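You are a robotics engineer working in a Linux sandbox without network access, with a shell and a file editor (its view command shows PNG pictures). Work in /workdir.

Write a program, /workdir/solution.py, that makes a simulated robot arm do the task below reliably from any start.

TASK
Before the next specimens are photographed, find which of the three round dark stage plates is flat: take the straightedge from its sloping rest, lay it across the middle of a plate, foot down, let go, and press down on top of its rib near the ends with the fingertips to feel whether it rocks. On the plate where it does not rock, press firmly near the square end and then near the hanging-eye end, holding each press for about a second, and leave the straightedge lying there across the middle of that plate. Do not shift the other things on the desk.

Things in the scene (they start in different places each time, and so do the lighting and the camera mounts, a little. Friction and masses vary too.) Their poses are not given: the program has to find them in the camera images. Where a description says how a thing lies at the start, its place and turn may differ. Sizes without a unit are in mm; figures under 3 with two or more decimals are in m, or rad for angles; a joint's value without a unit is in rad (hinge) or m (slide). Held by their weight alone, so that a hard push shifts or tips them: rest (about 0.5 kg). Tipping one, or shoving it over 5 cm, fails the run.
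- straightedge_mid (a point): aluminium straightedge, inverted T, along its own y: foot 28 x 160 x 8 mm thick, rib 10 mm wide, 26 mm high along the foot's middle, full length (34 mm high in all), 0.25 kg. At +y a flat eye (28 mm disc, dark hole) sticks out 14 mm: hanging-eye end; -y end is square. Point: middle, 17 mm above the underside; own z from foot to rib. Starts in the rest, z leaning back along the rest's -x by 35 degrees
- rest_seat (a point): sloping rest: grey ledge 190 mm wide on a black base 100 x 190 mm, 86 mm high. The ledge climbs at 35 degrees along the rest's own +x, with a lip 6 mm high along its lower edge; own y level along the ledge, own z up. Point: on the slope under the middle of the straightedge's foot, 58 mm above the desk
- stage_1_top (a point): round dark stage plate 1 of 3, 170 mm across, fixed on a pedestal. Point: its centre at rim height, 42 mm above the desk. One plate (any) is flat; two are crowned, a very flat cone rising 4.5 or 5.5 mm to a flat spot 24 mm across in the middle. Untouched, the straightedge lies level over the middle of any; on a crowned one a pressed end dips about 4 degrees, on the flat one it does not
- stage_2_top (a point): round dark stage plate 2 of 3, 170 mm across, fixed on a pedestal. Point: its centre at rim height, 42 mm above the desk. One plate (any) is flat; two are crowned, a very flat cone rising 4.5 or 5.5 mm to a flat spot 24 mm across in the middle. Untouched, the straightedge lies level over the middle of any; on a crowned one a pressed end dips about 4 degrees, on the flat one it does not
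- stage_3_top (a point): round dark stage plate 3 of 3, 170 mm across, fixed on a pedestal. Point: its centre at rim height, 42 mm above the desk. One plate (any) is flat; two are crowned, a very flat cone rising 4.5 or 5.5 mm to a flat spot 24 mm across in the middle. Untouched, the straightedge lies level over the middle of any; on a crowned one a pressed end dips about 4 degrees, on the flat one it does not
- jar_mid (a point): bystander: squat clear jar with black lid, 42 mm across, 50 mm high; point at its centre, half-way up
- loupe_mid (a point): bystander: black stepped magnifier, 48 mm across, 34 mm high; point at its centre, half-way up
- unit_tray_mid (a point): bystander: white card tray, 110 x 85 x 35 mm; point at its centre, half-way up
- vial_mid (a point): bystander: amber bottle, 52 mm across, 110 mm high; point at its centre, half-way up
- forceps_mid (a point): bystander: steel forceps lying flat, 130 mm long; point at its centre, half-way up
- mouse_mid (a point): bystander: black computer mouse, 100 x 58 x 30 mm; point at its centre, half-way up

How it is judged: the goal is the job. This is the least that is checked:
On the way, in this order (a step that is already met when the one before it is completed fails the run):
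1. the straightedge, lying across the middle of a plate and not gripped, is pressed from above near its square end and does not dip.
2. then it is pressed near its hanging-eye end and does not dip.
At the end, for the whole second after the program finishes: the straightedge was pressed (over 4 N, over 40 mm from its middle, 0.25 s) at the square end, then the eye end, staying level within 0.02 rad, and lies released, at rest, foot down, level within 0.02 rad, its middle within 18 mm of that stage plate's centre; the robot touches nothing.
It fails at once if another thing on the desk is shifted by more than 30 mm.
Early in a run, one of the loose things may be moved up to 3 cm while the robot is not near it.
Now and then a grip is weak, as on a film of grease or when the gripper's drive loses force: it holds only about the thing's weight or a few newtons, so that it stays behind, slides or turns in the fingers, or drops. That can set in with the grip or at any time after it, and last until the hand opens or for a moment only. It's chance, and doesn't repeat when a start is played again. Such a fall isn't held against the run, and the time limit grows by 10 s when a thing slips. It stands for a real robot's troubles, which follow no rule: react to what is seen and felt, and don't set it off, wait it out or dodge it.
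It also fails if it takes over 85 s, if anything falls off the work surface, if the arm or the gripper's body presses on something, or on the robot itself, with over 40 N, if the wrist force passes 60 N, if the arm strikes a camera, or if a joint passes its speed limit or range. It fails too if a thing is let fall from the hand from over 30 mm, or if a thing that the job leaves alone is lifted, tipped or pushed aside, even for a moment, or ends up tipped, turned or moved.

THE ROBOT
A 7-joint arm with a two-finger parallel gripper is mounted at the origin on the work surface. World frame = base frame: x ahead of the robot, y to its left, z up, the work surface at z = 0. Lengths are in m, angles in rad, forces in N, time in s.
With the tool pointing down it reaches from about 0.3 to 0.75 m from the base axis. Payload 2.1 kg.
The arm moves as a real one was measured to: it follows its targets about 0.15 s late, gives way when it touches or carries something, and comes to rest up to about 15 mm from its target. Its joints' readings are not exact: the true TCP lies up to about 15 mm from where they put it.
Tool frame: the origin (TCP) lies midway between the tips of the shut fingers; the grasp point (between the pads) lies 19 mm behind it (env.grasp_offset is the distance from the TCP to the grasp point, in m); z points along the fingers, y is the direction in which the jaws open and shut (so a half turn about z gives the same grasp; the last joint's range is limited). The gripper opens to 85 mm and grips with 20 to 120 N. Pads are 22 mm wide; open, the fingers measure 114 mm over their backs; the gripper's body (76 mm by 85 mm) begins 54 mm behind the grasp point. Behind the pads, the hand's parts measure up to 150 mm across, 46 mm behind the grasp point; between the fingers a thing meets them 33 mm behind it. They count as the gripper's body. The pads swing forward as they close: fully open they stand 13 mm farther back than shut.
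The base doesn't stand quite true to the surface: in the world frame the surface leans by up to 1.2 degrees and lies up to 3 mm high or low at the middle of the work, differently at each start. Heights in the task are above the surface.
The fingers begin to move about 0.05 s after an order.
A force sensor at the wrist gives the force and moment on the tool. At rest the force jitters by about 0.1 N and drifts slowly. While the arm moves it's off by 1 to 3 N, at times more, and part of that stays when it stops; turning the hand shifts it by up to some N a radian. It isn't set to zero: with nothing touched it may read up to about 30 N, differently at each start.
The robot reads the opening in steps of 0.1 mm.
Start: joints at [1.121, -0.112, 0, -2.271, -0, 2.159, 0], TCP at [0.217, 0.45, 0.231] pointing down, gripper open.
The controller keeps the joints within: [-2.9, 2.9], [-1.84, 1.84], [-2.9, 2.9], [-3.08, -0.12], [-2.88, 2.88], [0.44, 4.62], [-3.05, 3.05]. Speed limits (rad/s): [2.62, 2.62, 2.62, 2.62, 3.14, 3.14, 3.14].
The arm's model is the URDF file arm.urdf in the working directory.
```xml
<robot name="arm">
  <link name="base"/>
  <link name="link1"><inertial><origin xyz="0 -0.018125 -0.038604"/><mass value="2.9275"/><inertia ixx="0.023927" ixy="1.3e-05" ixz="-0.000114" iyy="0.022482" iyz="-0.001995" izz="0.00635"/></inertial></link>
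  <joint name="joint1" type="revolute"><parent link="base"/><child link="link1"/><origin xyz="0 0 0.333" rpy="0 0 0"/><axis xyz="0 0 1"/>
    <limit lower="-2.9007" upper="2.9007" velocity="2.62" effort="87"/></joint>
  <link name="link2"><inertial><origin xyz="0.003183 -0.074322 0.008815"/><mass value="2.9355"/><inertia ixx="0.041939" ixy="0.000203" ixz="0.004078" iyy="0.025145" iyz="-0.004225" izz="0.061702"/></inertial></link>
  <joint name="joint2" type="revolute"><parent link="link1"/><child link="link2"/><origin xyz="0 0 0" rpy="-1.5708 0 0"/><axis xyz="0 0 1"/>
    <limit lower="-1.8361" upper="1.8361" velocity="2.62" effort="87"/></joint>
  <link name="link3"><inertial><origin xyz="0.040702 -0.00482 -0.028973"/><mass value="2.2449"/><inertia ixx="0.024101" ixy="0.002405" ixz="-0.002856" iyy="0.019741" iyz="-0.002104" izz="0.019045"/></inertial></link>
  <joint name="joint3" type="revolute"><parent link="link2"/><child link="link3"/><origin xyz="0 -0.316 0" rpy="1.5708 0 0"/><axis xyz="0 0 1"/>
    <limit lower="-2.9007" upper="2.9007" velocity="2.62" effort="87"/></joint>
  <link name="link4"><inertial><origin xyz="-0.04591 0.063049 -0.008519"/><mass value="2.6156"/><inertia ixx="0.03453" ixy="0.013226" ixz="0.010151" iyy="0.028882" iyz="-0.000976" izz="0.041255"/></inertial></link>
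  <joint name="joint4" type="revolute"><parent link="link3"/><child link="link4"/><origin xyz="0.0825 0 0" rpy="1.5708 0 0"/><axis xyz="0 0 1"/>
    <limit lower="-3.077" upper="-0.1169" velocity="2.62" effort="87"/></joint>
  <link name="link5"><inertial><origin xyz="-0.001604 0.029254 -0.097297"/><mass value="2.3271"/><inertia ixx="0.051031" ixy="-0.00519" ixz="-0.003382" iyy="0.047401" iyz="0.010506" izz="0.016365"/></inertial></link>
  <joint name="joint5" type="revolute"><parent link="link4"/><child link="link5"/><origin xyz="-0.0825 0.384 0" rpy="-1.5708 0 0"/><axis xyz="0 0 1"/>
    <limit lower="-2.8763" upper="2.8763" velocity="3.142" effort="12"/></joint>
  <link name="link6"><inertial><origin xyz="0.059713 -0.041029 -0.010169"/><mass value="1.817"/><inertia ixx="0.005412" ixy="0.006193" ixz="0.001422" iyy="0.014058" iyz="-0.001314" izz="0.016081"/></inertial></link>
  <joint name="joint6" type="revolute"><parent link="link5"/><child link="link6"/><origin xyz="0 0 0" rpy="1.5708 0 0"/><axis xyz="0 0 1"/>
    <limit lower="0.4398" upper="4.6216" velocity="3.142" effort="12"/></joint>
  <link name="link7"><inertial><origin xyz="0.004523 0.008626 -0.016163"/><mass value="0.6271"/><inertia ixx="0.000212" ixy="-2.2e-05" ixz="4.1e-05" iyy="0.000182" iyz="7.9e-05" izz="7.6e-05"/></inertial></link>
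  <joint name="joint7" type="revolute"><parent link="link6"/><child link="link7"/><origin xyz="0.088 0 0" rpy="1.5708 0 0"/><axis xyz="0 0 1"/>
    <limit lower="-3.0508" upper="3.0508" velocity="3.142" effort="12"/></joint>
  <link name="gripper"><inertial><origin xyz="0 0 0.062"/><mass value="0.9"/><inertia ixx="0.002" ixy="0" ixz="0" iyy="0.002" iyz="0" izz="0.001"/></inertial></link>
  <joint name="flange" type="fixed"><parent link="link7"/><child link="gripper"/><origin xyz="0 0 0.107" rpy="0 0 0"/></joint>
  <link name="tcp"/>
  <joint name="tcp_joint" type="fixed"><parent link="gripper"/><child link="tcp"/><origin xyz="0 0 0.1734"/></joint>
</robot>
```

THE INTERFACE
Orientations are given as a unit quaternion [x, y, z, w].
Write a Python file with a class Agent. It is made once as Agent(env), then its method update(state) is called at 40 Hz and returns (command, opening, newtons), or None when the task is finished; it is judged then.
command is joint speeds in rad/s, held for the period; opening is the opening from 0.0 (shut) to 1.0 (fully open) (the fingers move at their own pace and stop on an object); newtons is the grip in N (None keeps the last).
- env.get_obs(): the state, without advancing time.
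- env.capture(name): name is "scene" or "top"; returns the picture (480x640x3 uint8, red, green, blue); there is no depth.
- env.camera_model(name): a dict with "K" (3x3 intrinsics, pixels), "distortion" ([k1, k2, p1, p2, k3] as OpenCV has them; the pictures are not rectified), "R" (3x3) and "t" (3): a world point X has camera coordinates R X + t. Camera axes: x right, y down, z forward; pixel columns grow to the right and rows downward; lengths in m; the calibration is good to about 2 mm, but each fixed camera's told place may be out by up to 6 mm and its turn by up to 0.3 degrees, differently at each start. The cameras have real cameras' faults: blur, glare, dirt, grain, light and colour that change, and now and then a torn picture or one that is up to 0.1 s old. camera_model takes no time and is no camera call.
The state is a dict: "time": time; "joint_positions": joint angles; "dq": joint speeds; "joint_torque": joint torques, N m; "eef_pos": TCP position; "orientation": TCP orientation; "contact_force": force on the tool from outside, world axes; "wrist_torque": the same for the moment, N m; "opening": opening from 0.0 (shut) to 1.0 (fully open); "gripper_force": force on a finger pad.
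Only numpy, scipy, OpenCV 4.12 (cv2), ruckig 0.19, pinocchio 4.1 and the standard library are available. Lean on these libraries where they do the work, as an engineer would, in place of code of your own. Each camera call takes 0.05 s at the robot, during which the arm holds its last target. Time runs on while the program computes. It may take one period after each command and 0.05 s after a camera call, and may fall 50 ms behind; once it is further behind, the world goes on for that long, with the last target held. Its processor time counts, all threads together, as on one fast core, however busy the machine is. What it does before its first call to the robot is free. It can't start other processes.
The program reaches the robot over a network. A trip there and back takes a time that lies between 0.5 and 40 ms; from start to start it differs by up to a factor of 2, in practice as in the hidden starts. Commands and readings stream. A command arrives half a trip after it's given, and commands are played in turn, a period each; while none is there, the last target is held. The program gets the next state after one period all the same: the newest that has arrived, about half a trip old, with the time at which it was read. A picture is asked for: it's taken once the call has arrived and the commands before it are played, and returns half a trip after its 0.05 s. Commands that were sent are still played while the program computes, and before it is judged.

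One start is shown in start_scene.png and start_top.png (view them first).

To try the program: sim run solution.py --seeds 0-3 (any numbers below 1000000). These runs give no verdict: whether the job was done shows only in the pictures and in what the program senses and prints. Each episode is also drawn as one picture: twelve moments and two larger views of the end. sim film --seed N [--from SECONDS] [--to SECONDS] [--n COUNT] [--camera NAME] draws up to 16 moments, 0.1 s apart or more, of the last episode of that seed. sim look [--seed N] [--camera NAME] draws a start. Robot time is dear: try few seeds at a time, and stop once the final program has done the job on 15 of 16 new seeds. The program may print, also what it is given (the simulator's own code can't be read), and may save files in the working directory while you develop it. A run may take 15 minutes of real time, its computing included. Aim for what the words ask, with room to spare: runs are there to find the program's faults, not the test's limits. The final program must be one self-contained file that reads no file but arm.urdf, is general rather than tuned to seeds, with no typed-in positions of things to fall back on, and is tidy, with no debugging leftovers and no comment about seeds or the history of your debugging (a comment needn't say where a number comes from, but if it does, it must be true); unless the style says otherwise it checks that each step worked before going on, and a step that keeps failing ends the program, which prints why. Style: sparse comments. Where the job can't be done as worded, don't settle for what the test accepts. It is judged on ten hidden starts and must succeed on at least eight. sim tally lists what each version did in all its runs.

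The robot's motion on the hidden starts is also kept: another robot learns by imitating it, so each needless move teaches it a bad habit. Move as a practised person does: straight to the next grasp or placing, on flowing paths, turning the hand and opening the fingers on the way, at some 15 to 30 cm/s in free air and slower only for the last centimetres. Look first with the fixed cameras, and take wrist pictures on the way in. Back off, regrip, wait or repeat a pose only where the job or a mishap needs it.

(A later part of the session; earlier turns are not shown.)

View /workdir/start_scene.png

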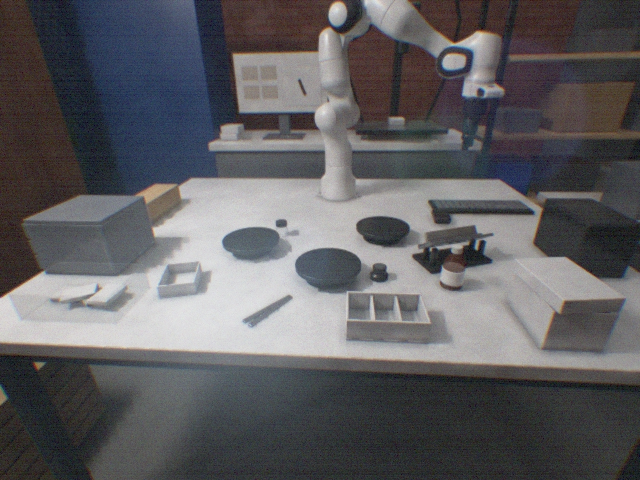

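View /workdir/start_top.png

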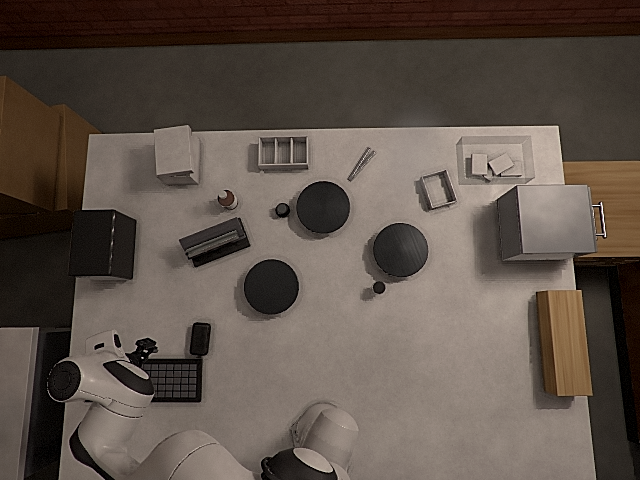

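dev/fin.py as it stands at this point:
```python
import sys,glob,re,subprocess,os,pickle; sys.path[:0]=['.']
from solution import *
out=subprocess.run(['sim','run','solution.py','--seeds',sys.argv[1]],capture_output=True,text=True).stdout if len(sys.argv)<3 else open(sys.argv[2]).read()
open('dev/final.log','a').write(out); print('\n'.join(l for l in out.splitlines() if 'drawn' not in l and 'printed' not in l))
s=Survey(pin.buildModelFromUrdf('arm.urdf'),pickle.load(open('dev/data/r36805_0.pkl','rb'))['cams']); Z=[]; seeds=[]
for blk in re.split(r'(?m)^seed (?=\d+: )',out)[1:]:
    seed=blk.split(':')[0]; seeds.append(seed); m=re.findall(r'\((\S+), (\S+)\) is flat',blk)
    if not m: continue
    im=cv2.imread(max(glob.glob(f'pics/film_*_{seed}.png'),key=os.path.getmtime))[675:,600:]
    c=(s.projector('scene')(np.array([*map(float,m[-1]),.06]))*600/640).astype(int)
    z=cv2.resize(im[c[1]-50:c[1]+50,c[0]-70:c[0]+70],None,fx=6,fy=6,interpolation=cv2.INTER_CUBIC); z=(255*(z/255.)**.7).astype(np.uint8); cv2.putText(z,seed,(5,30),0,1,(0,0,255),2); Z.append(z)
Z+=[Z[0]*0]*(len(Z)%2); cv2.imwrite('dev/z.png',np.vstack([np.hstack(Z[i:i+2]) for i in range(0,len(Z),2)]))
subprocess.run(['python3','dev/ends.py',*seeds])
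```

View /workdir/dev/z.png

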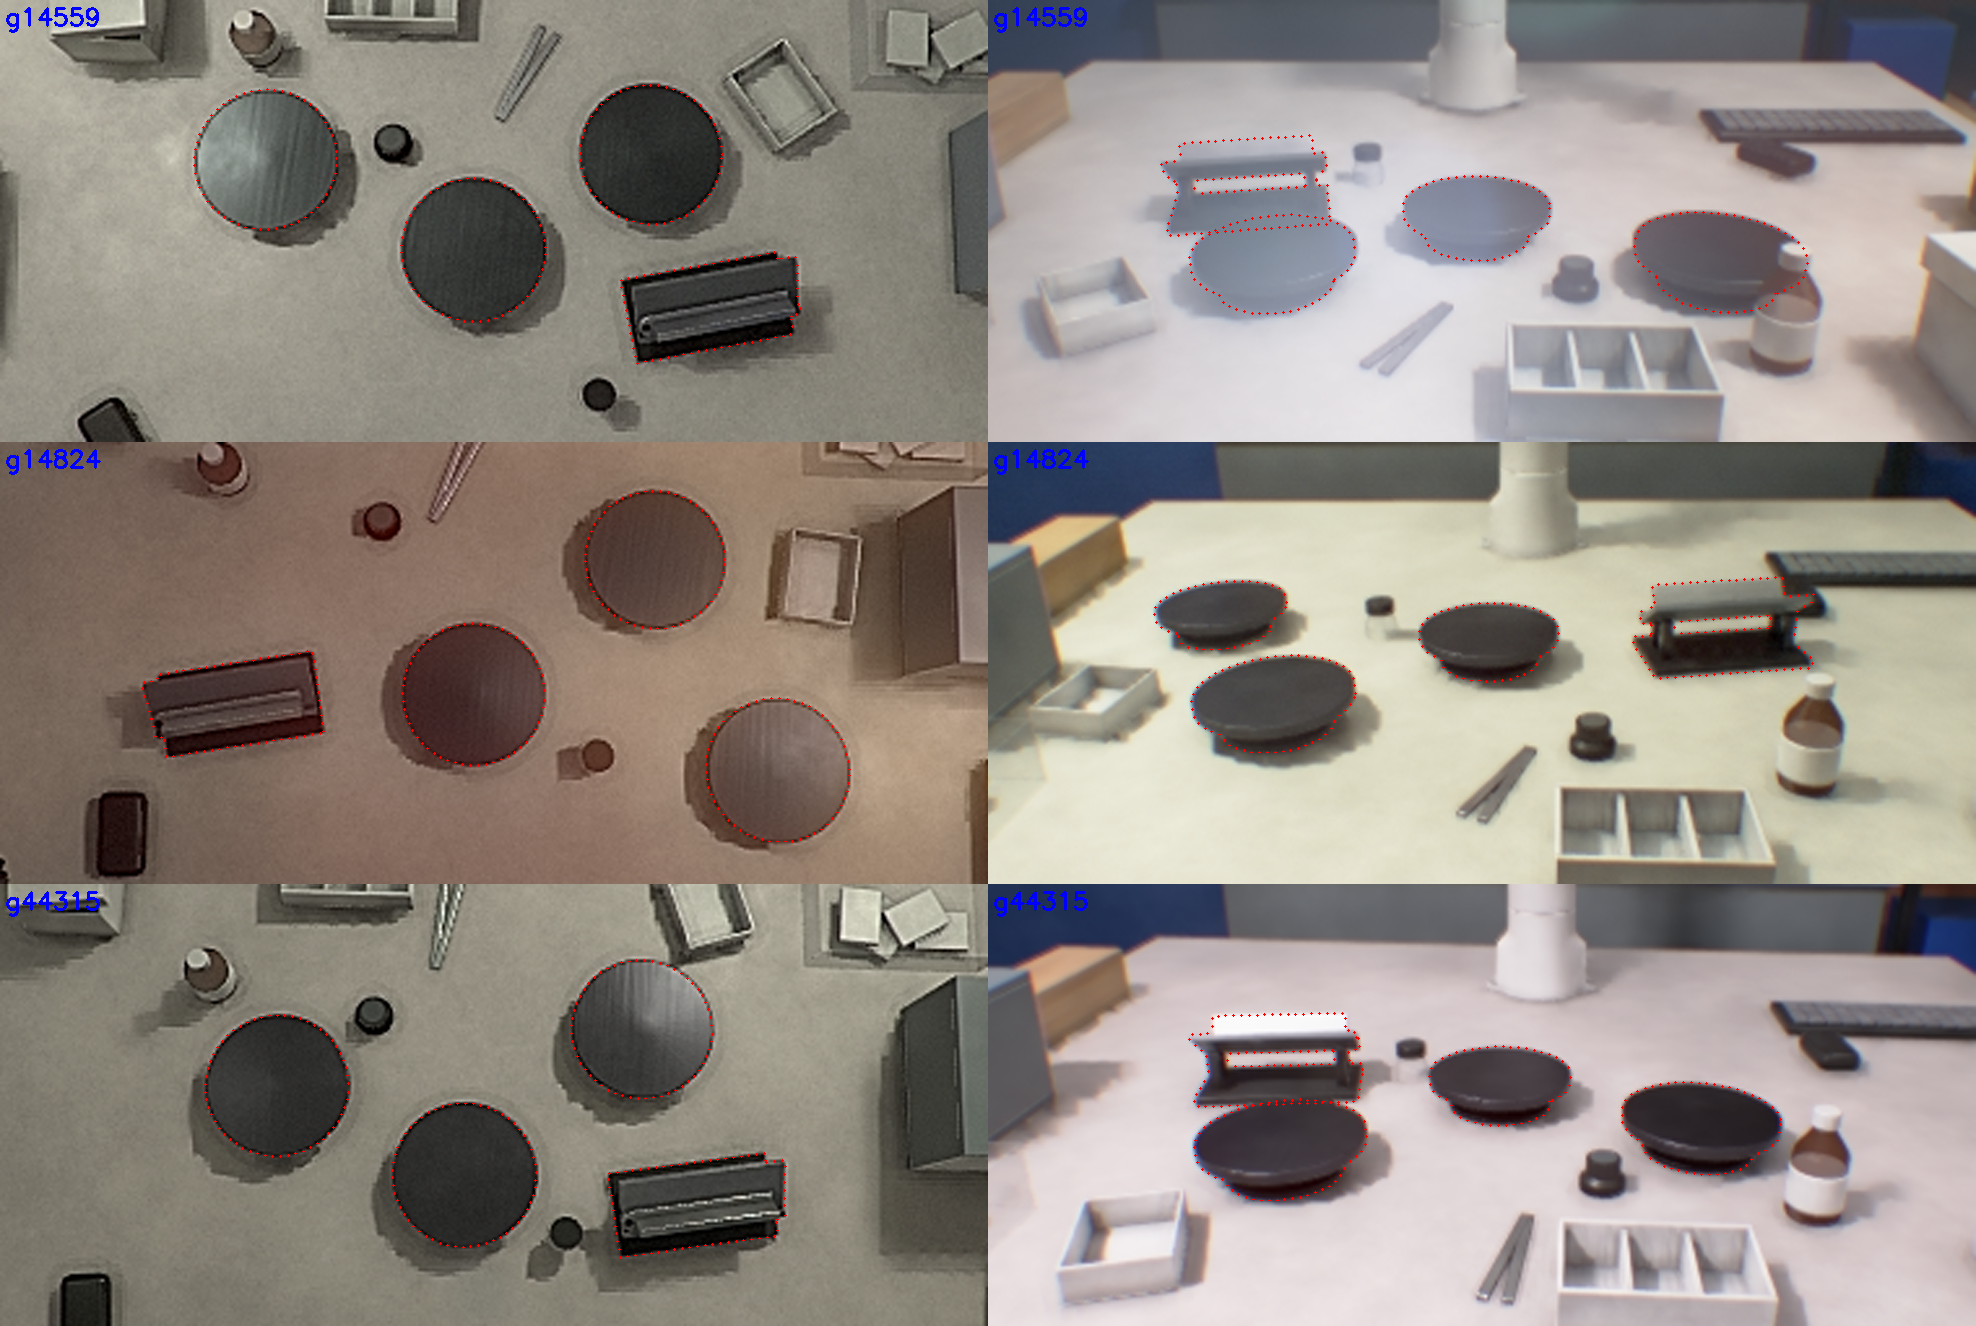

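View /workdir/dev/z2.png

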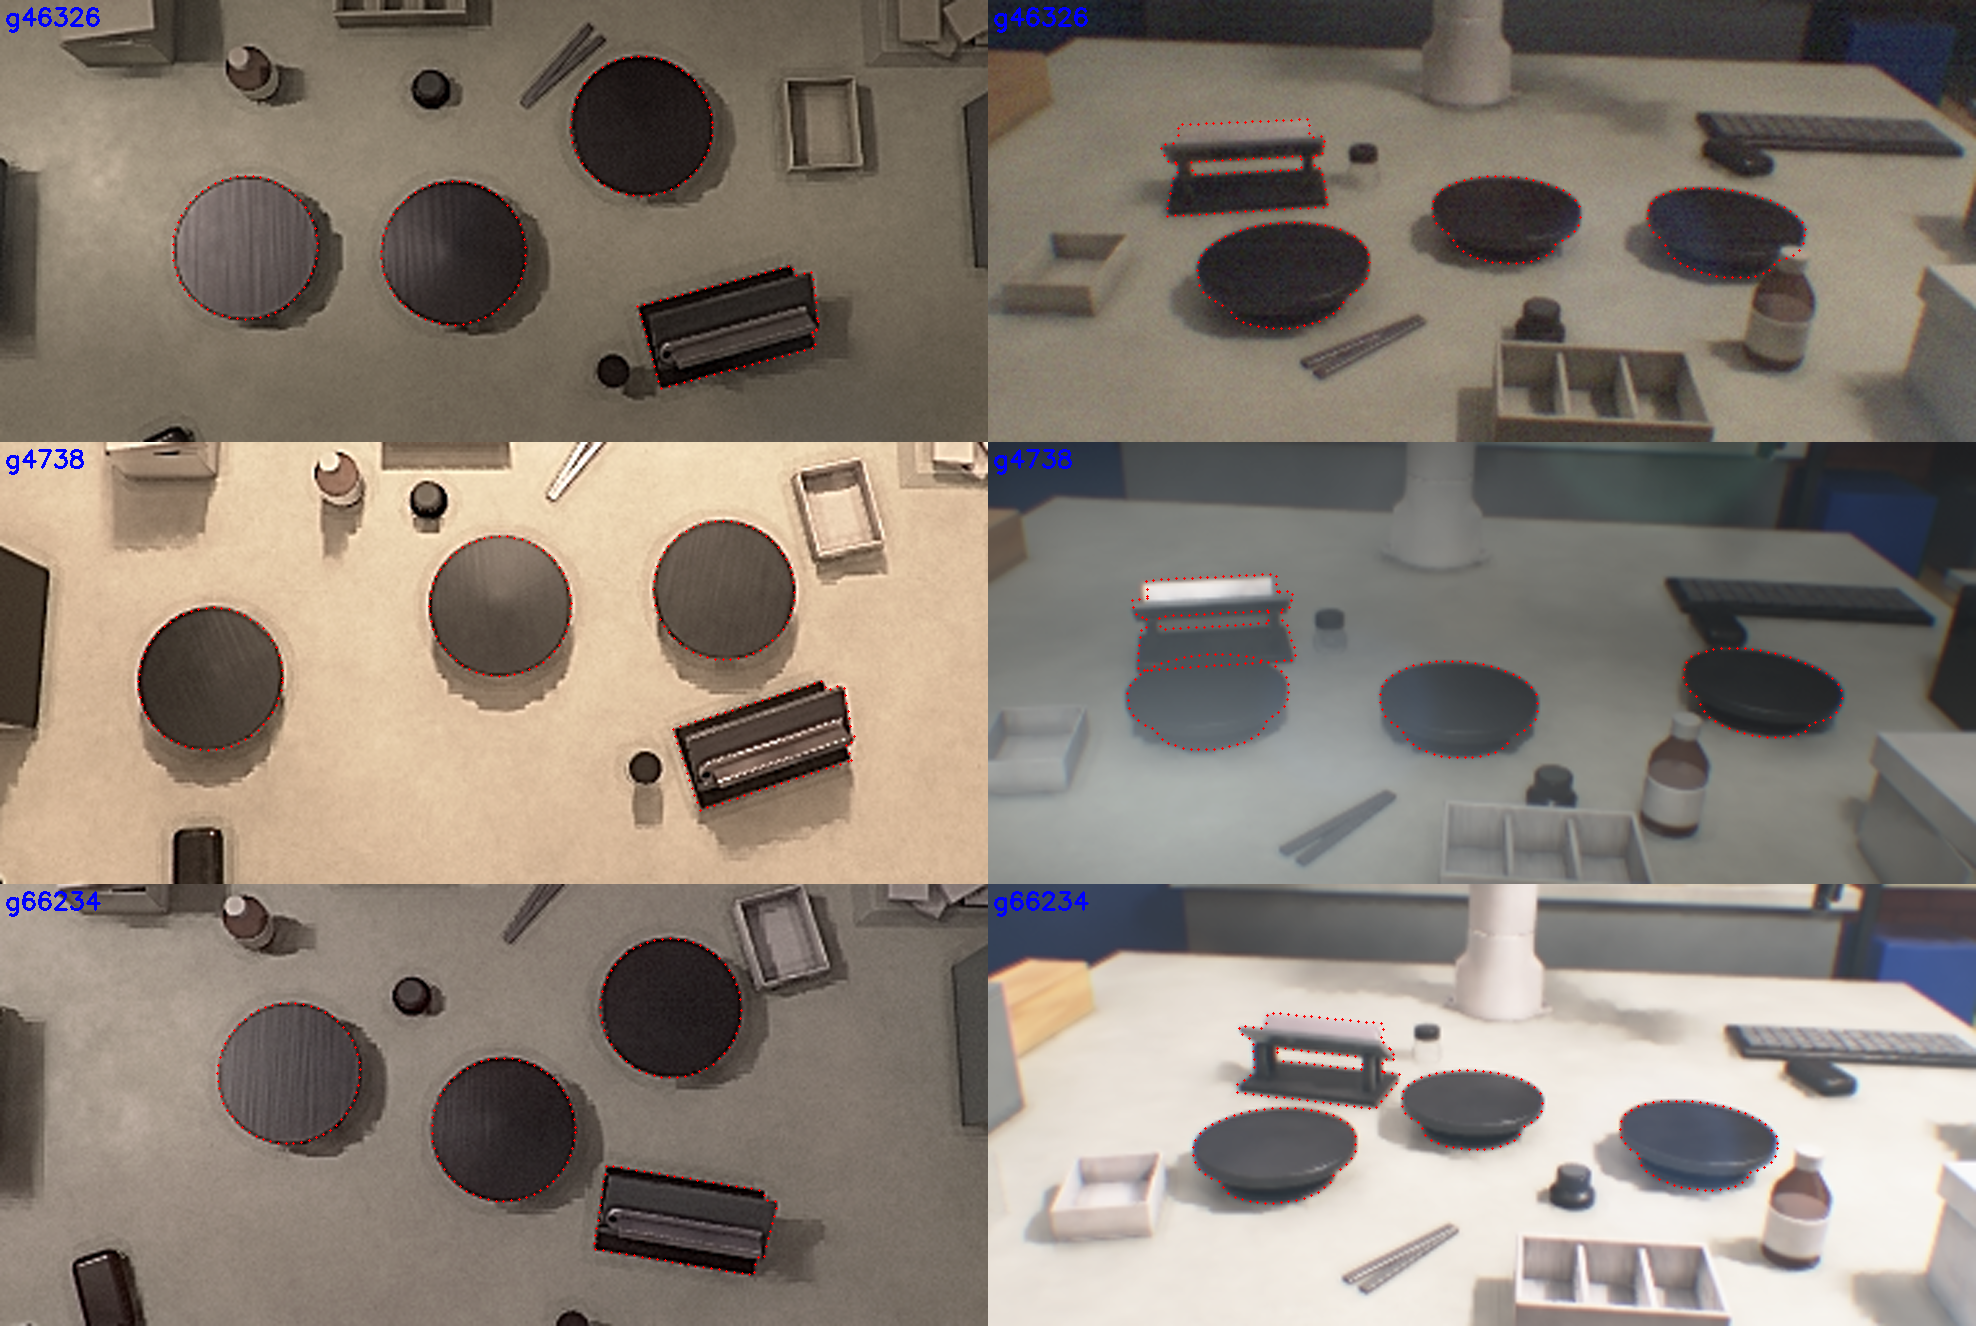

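```bash
cd /workdir && : > dev/final.log; md5sum solution.py; python3 dev/fin.py 400-403
```

View /workdir/dev/z.png

View /workdir/dev/ends.png

```text
f51cd1623af77c18b089ff36eb71da81  solution.py
seed 400: ran (26.17 s, 0.2 s of it while the program computed)
  peaks (forces smoothed over 0.04 s; joint_speed as a share of its limit): {'wrist_N': 9.01, 'joint_speed': 0.39}
    Mishap: the straightedge stayed behind
    The plate at (0.53, 0.08) is crowned: dip 3.8 mm.
    The plate at (0.63, -0.13) is flat: dip 0.2 mm.
seed 401: ran (35.34 s, 0.21 s of it while the program computed)
  peaks (forces smoothed over 0.04 s; joint_speed as a share of its limit): {'wrist_N': 9.86, 'joint_speed': 0.42}
    The plate at (0.42, -0.06) is crowned: dip 3.2 mm.
    The plate at (0.64, -0.07) is crowned: dip 4.4 mm.
    The plate at (0.34, 0.31) is flat: dip 0.1 mm.
seed 402: ran (16.48 s, 0.25 s of it while the program computed)
  peaks (forces smoothed over 0.04 s; joint_speed as a share of its limit): {'wrist_N': 8.78, 'joint_speed': 0.39}
    The plate at (0.46, 0.02) is flat: dip 0.1 mm.
seed 403: ran (19.06 s, 0.24 s of it while the program computed)
  peaks (forces smoothed over 0.04 s; joint_speed as a share of its limit): {'wrist_N': 8.96, 'joint_speed': 0.39}
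    The plate at (0.56, -0.17) is flat: dip 0.1 mm.
4 run
```

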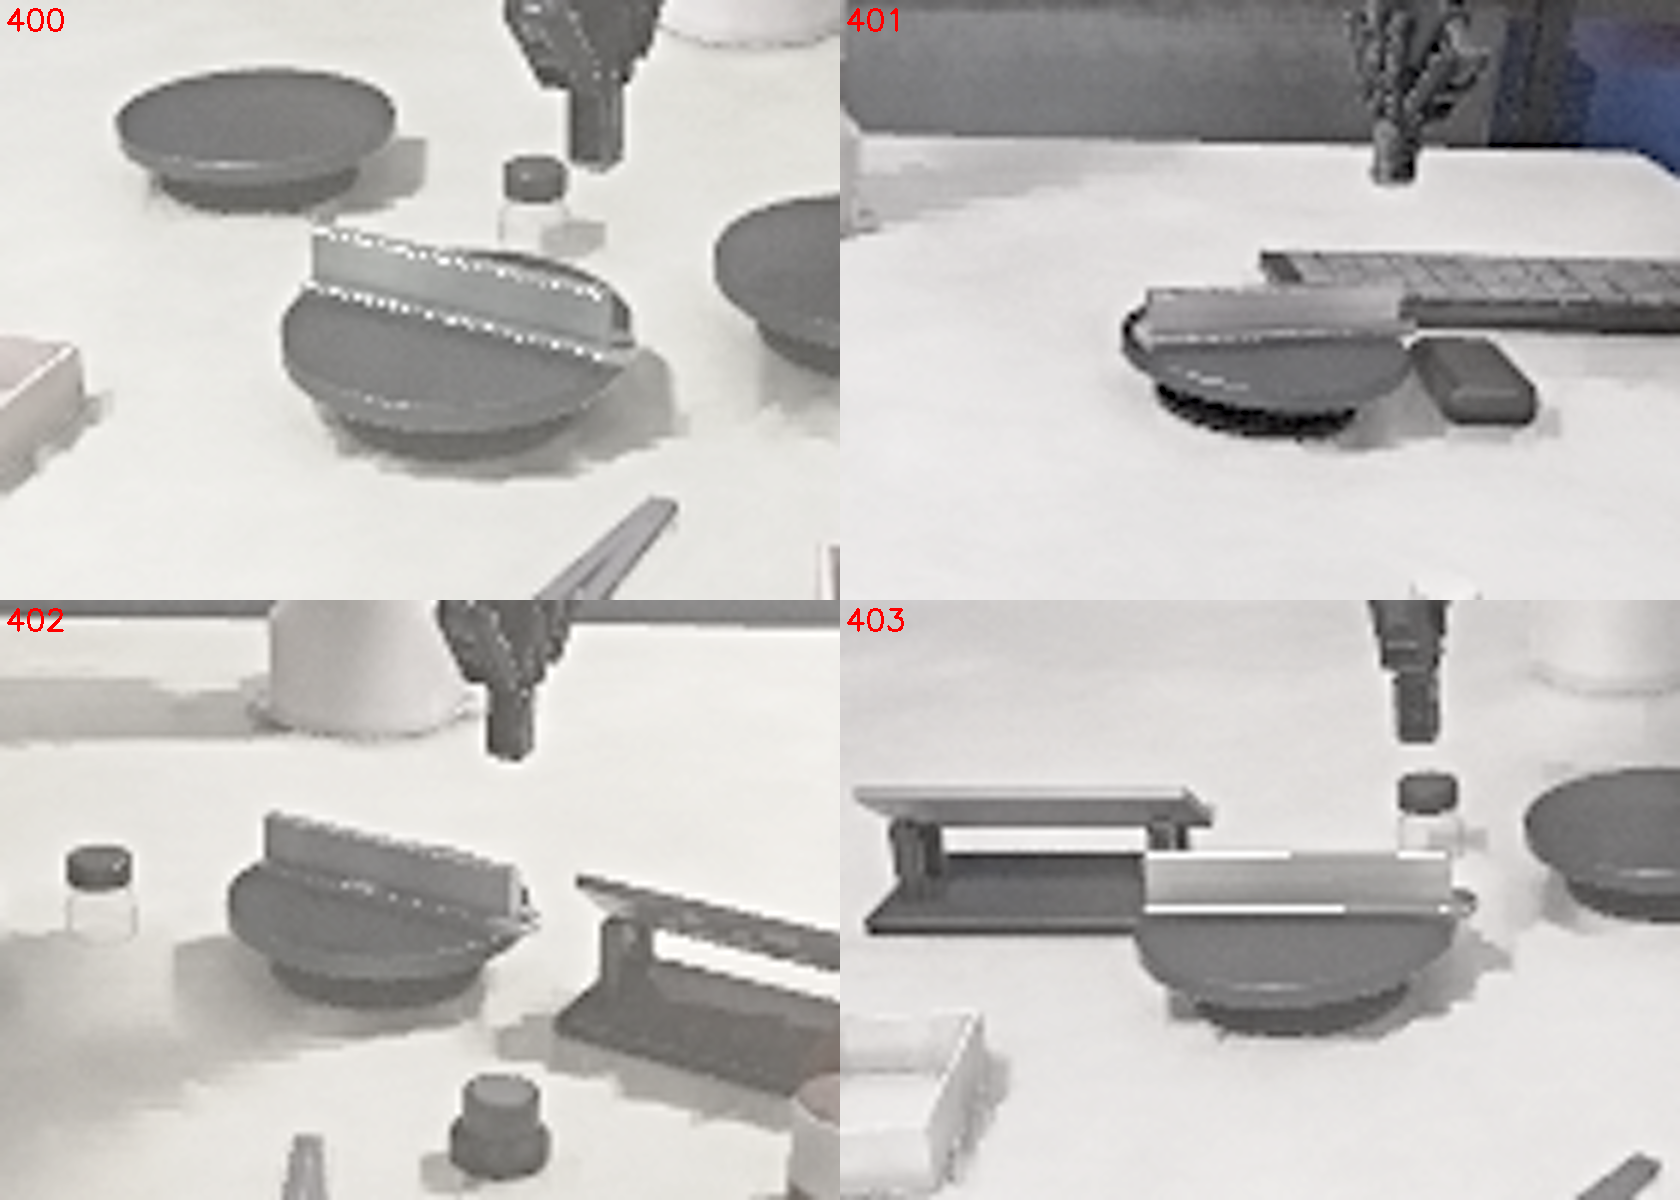

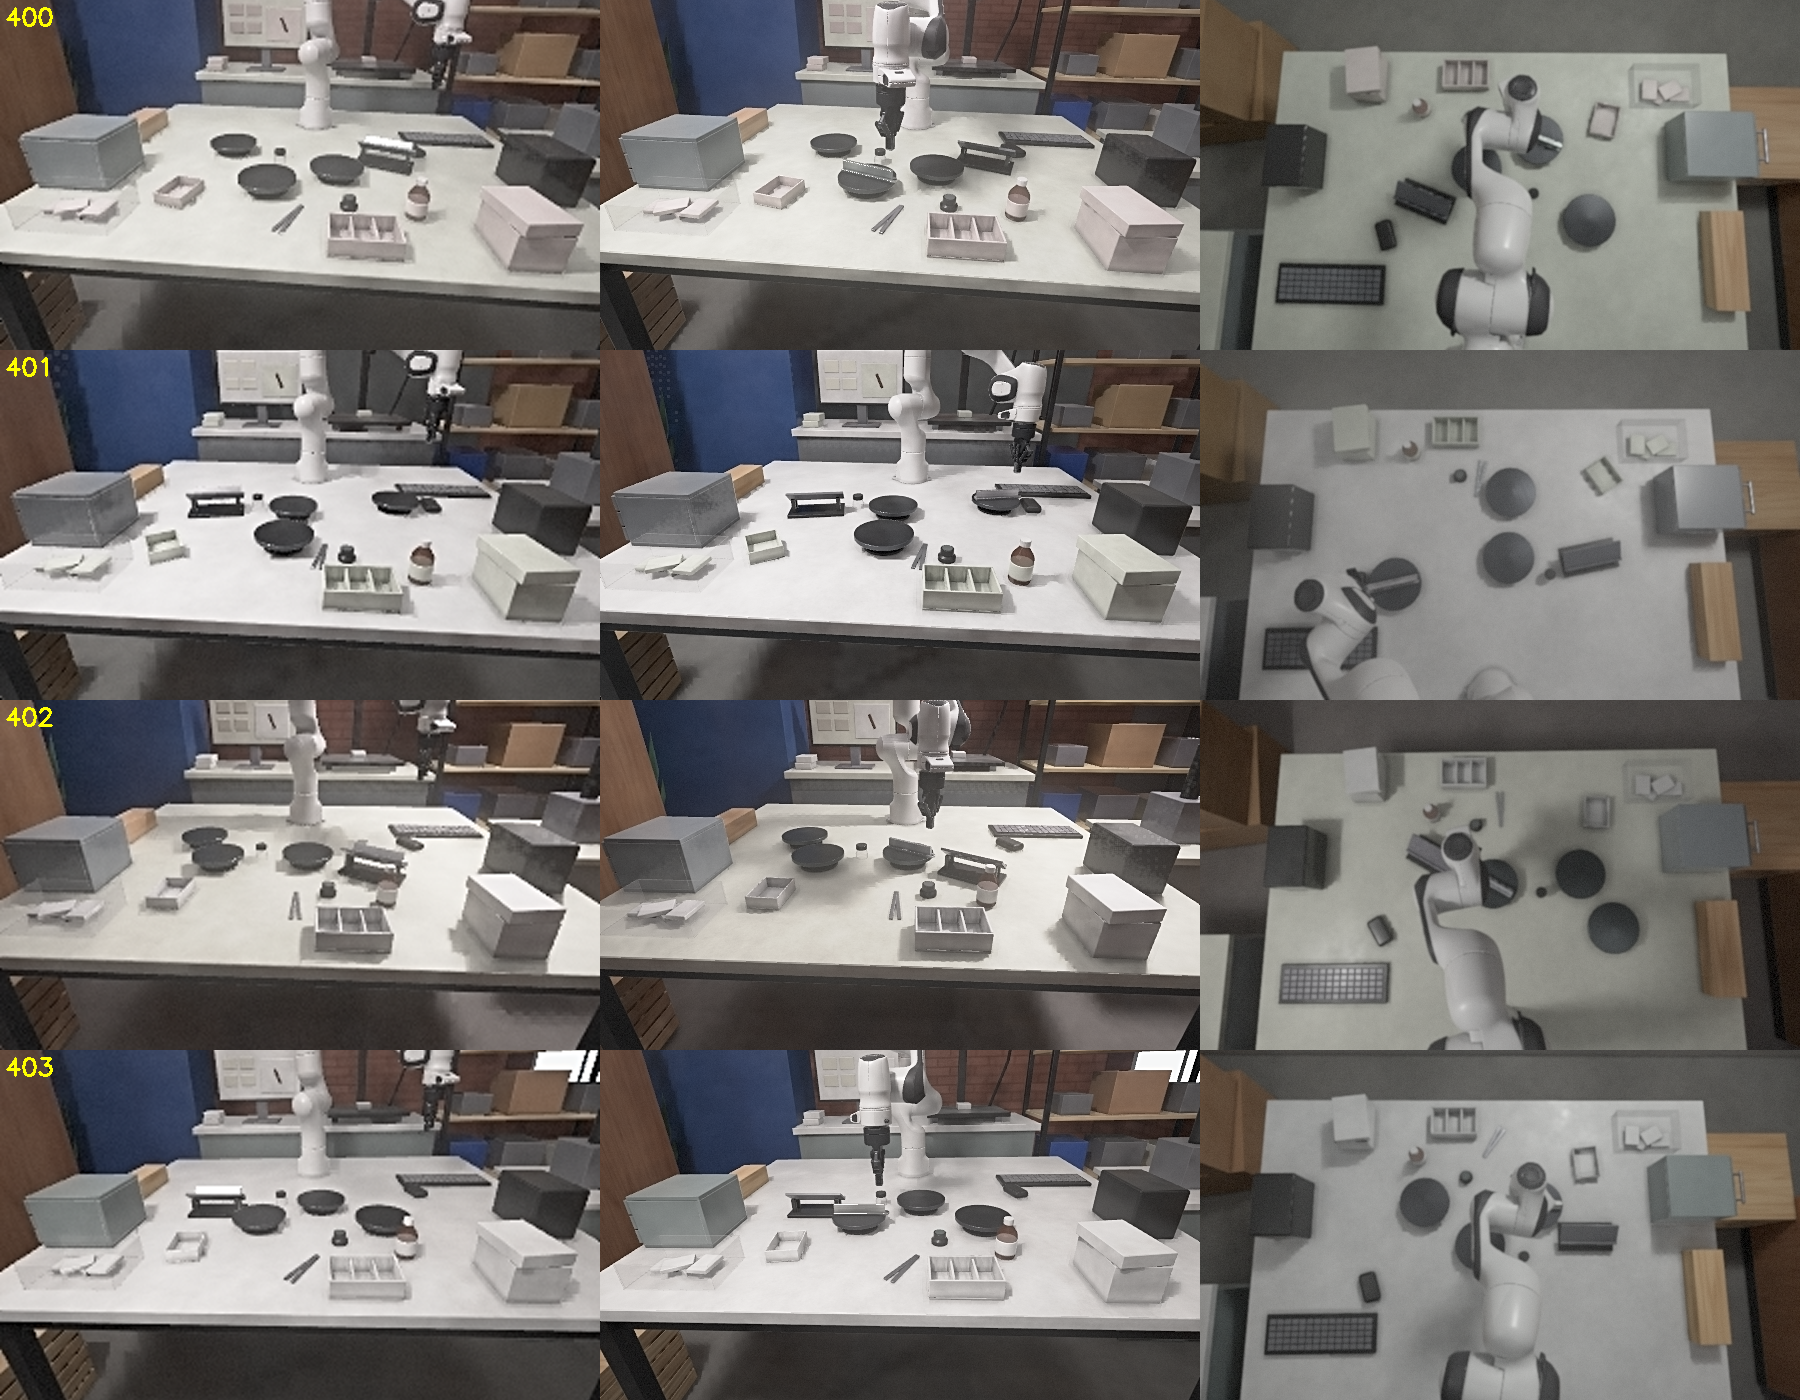

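```bash
cd /workdir && p=$(sim film --seed 400 --from 2.5 --to 8 --n 12 --camera scene | awk '{print $2}'); cp $p dev/z2.png; python3 dev/fin.py 404-407
```

View /workdir/dev/z2.png

View /workdir/dev/z.png

View /workdir/dev/ends.png

```text
seed 404: ran (24.34 s, 0.3 s of it while the program computed)
  peaks (forces smoothed over 0.04 s; joint_speed as a share of its limit): {'wrist_N': 9.74, 'joint_speed': 0.4}
    The plate at (0.49, 0.08) is crowned: dip 4.3 mm.
    The plate at (0.68, -0.08) is flat: dip 0.2 mm.
seed 405: ran (27.19 s, 0.3 s of it while the program computed)
  peaks (forces smoothed over 0.04 s; joint_speed as a share of its limit): {'wrist_N': 9.25, 'joint_speed': 0.39}
    The plate at (0.63, -0.08) is crowned: dip 4.0 mm.
    The plate at (0.44, 0.10) is flat: dip 0.1 mm.
seed 406: ran (19.72 s, 0.31 s of it while the program computed)
  peaks (forces smoothed over 0.04 s; joint_speed as a share of its limit): {'wrist_N': 8.89, 'joint_speed': 0.39}
    The plate at (0.58, -0.05) is flat: dip 0.1 mm.
seed 407: ran (17.91 s, 0.32 s of it while the program computed)
  peaks (forces smoothed over 0.04 s; joint_speed as a share of its limit): {'wrist_N': 9.06, 'joint_speed': 0.4}
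    The plate at (0.52, -0.02) is flat: dip 0.1 mm.
4 run
```

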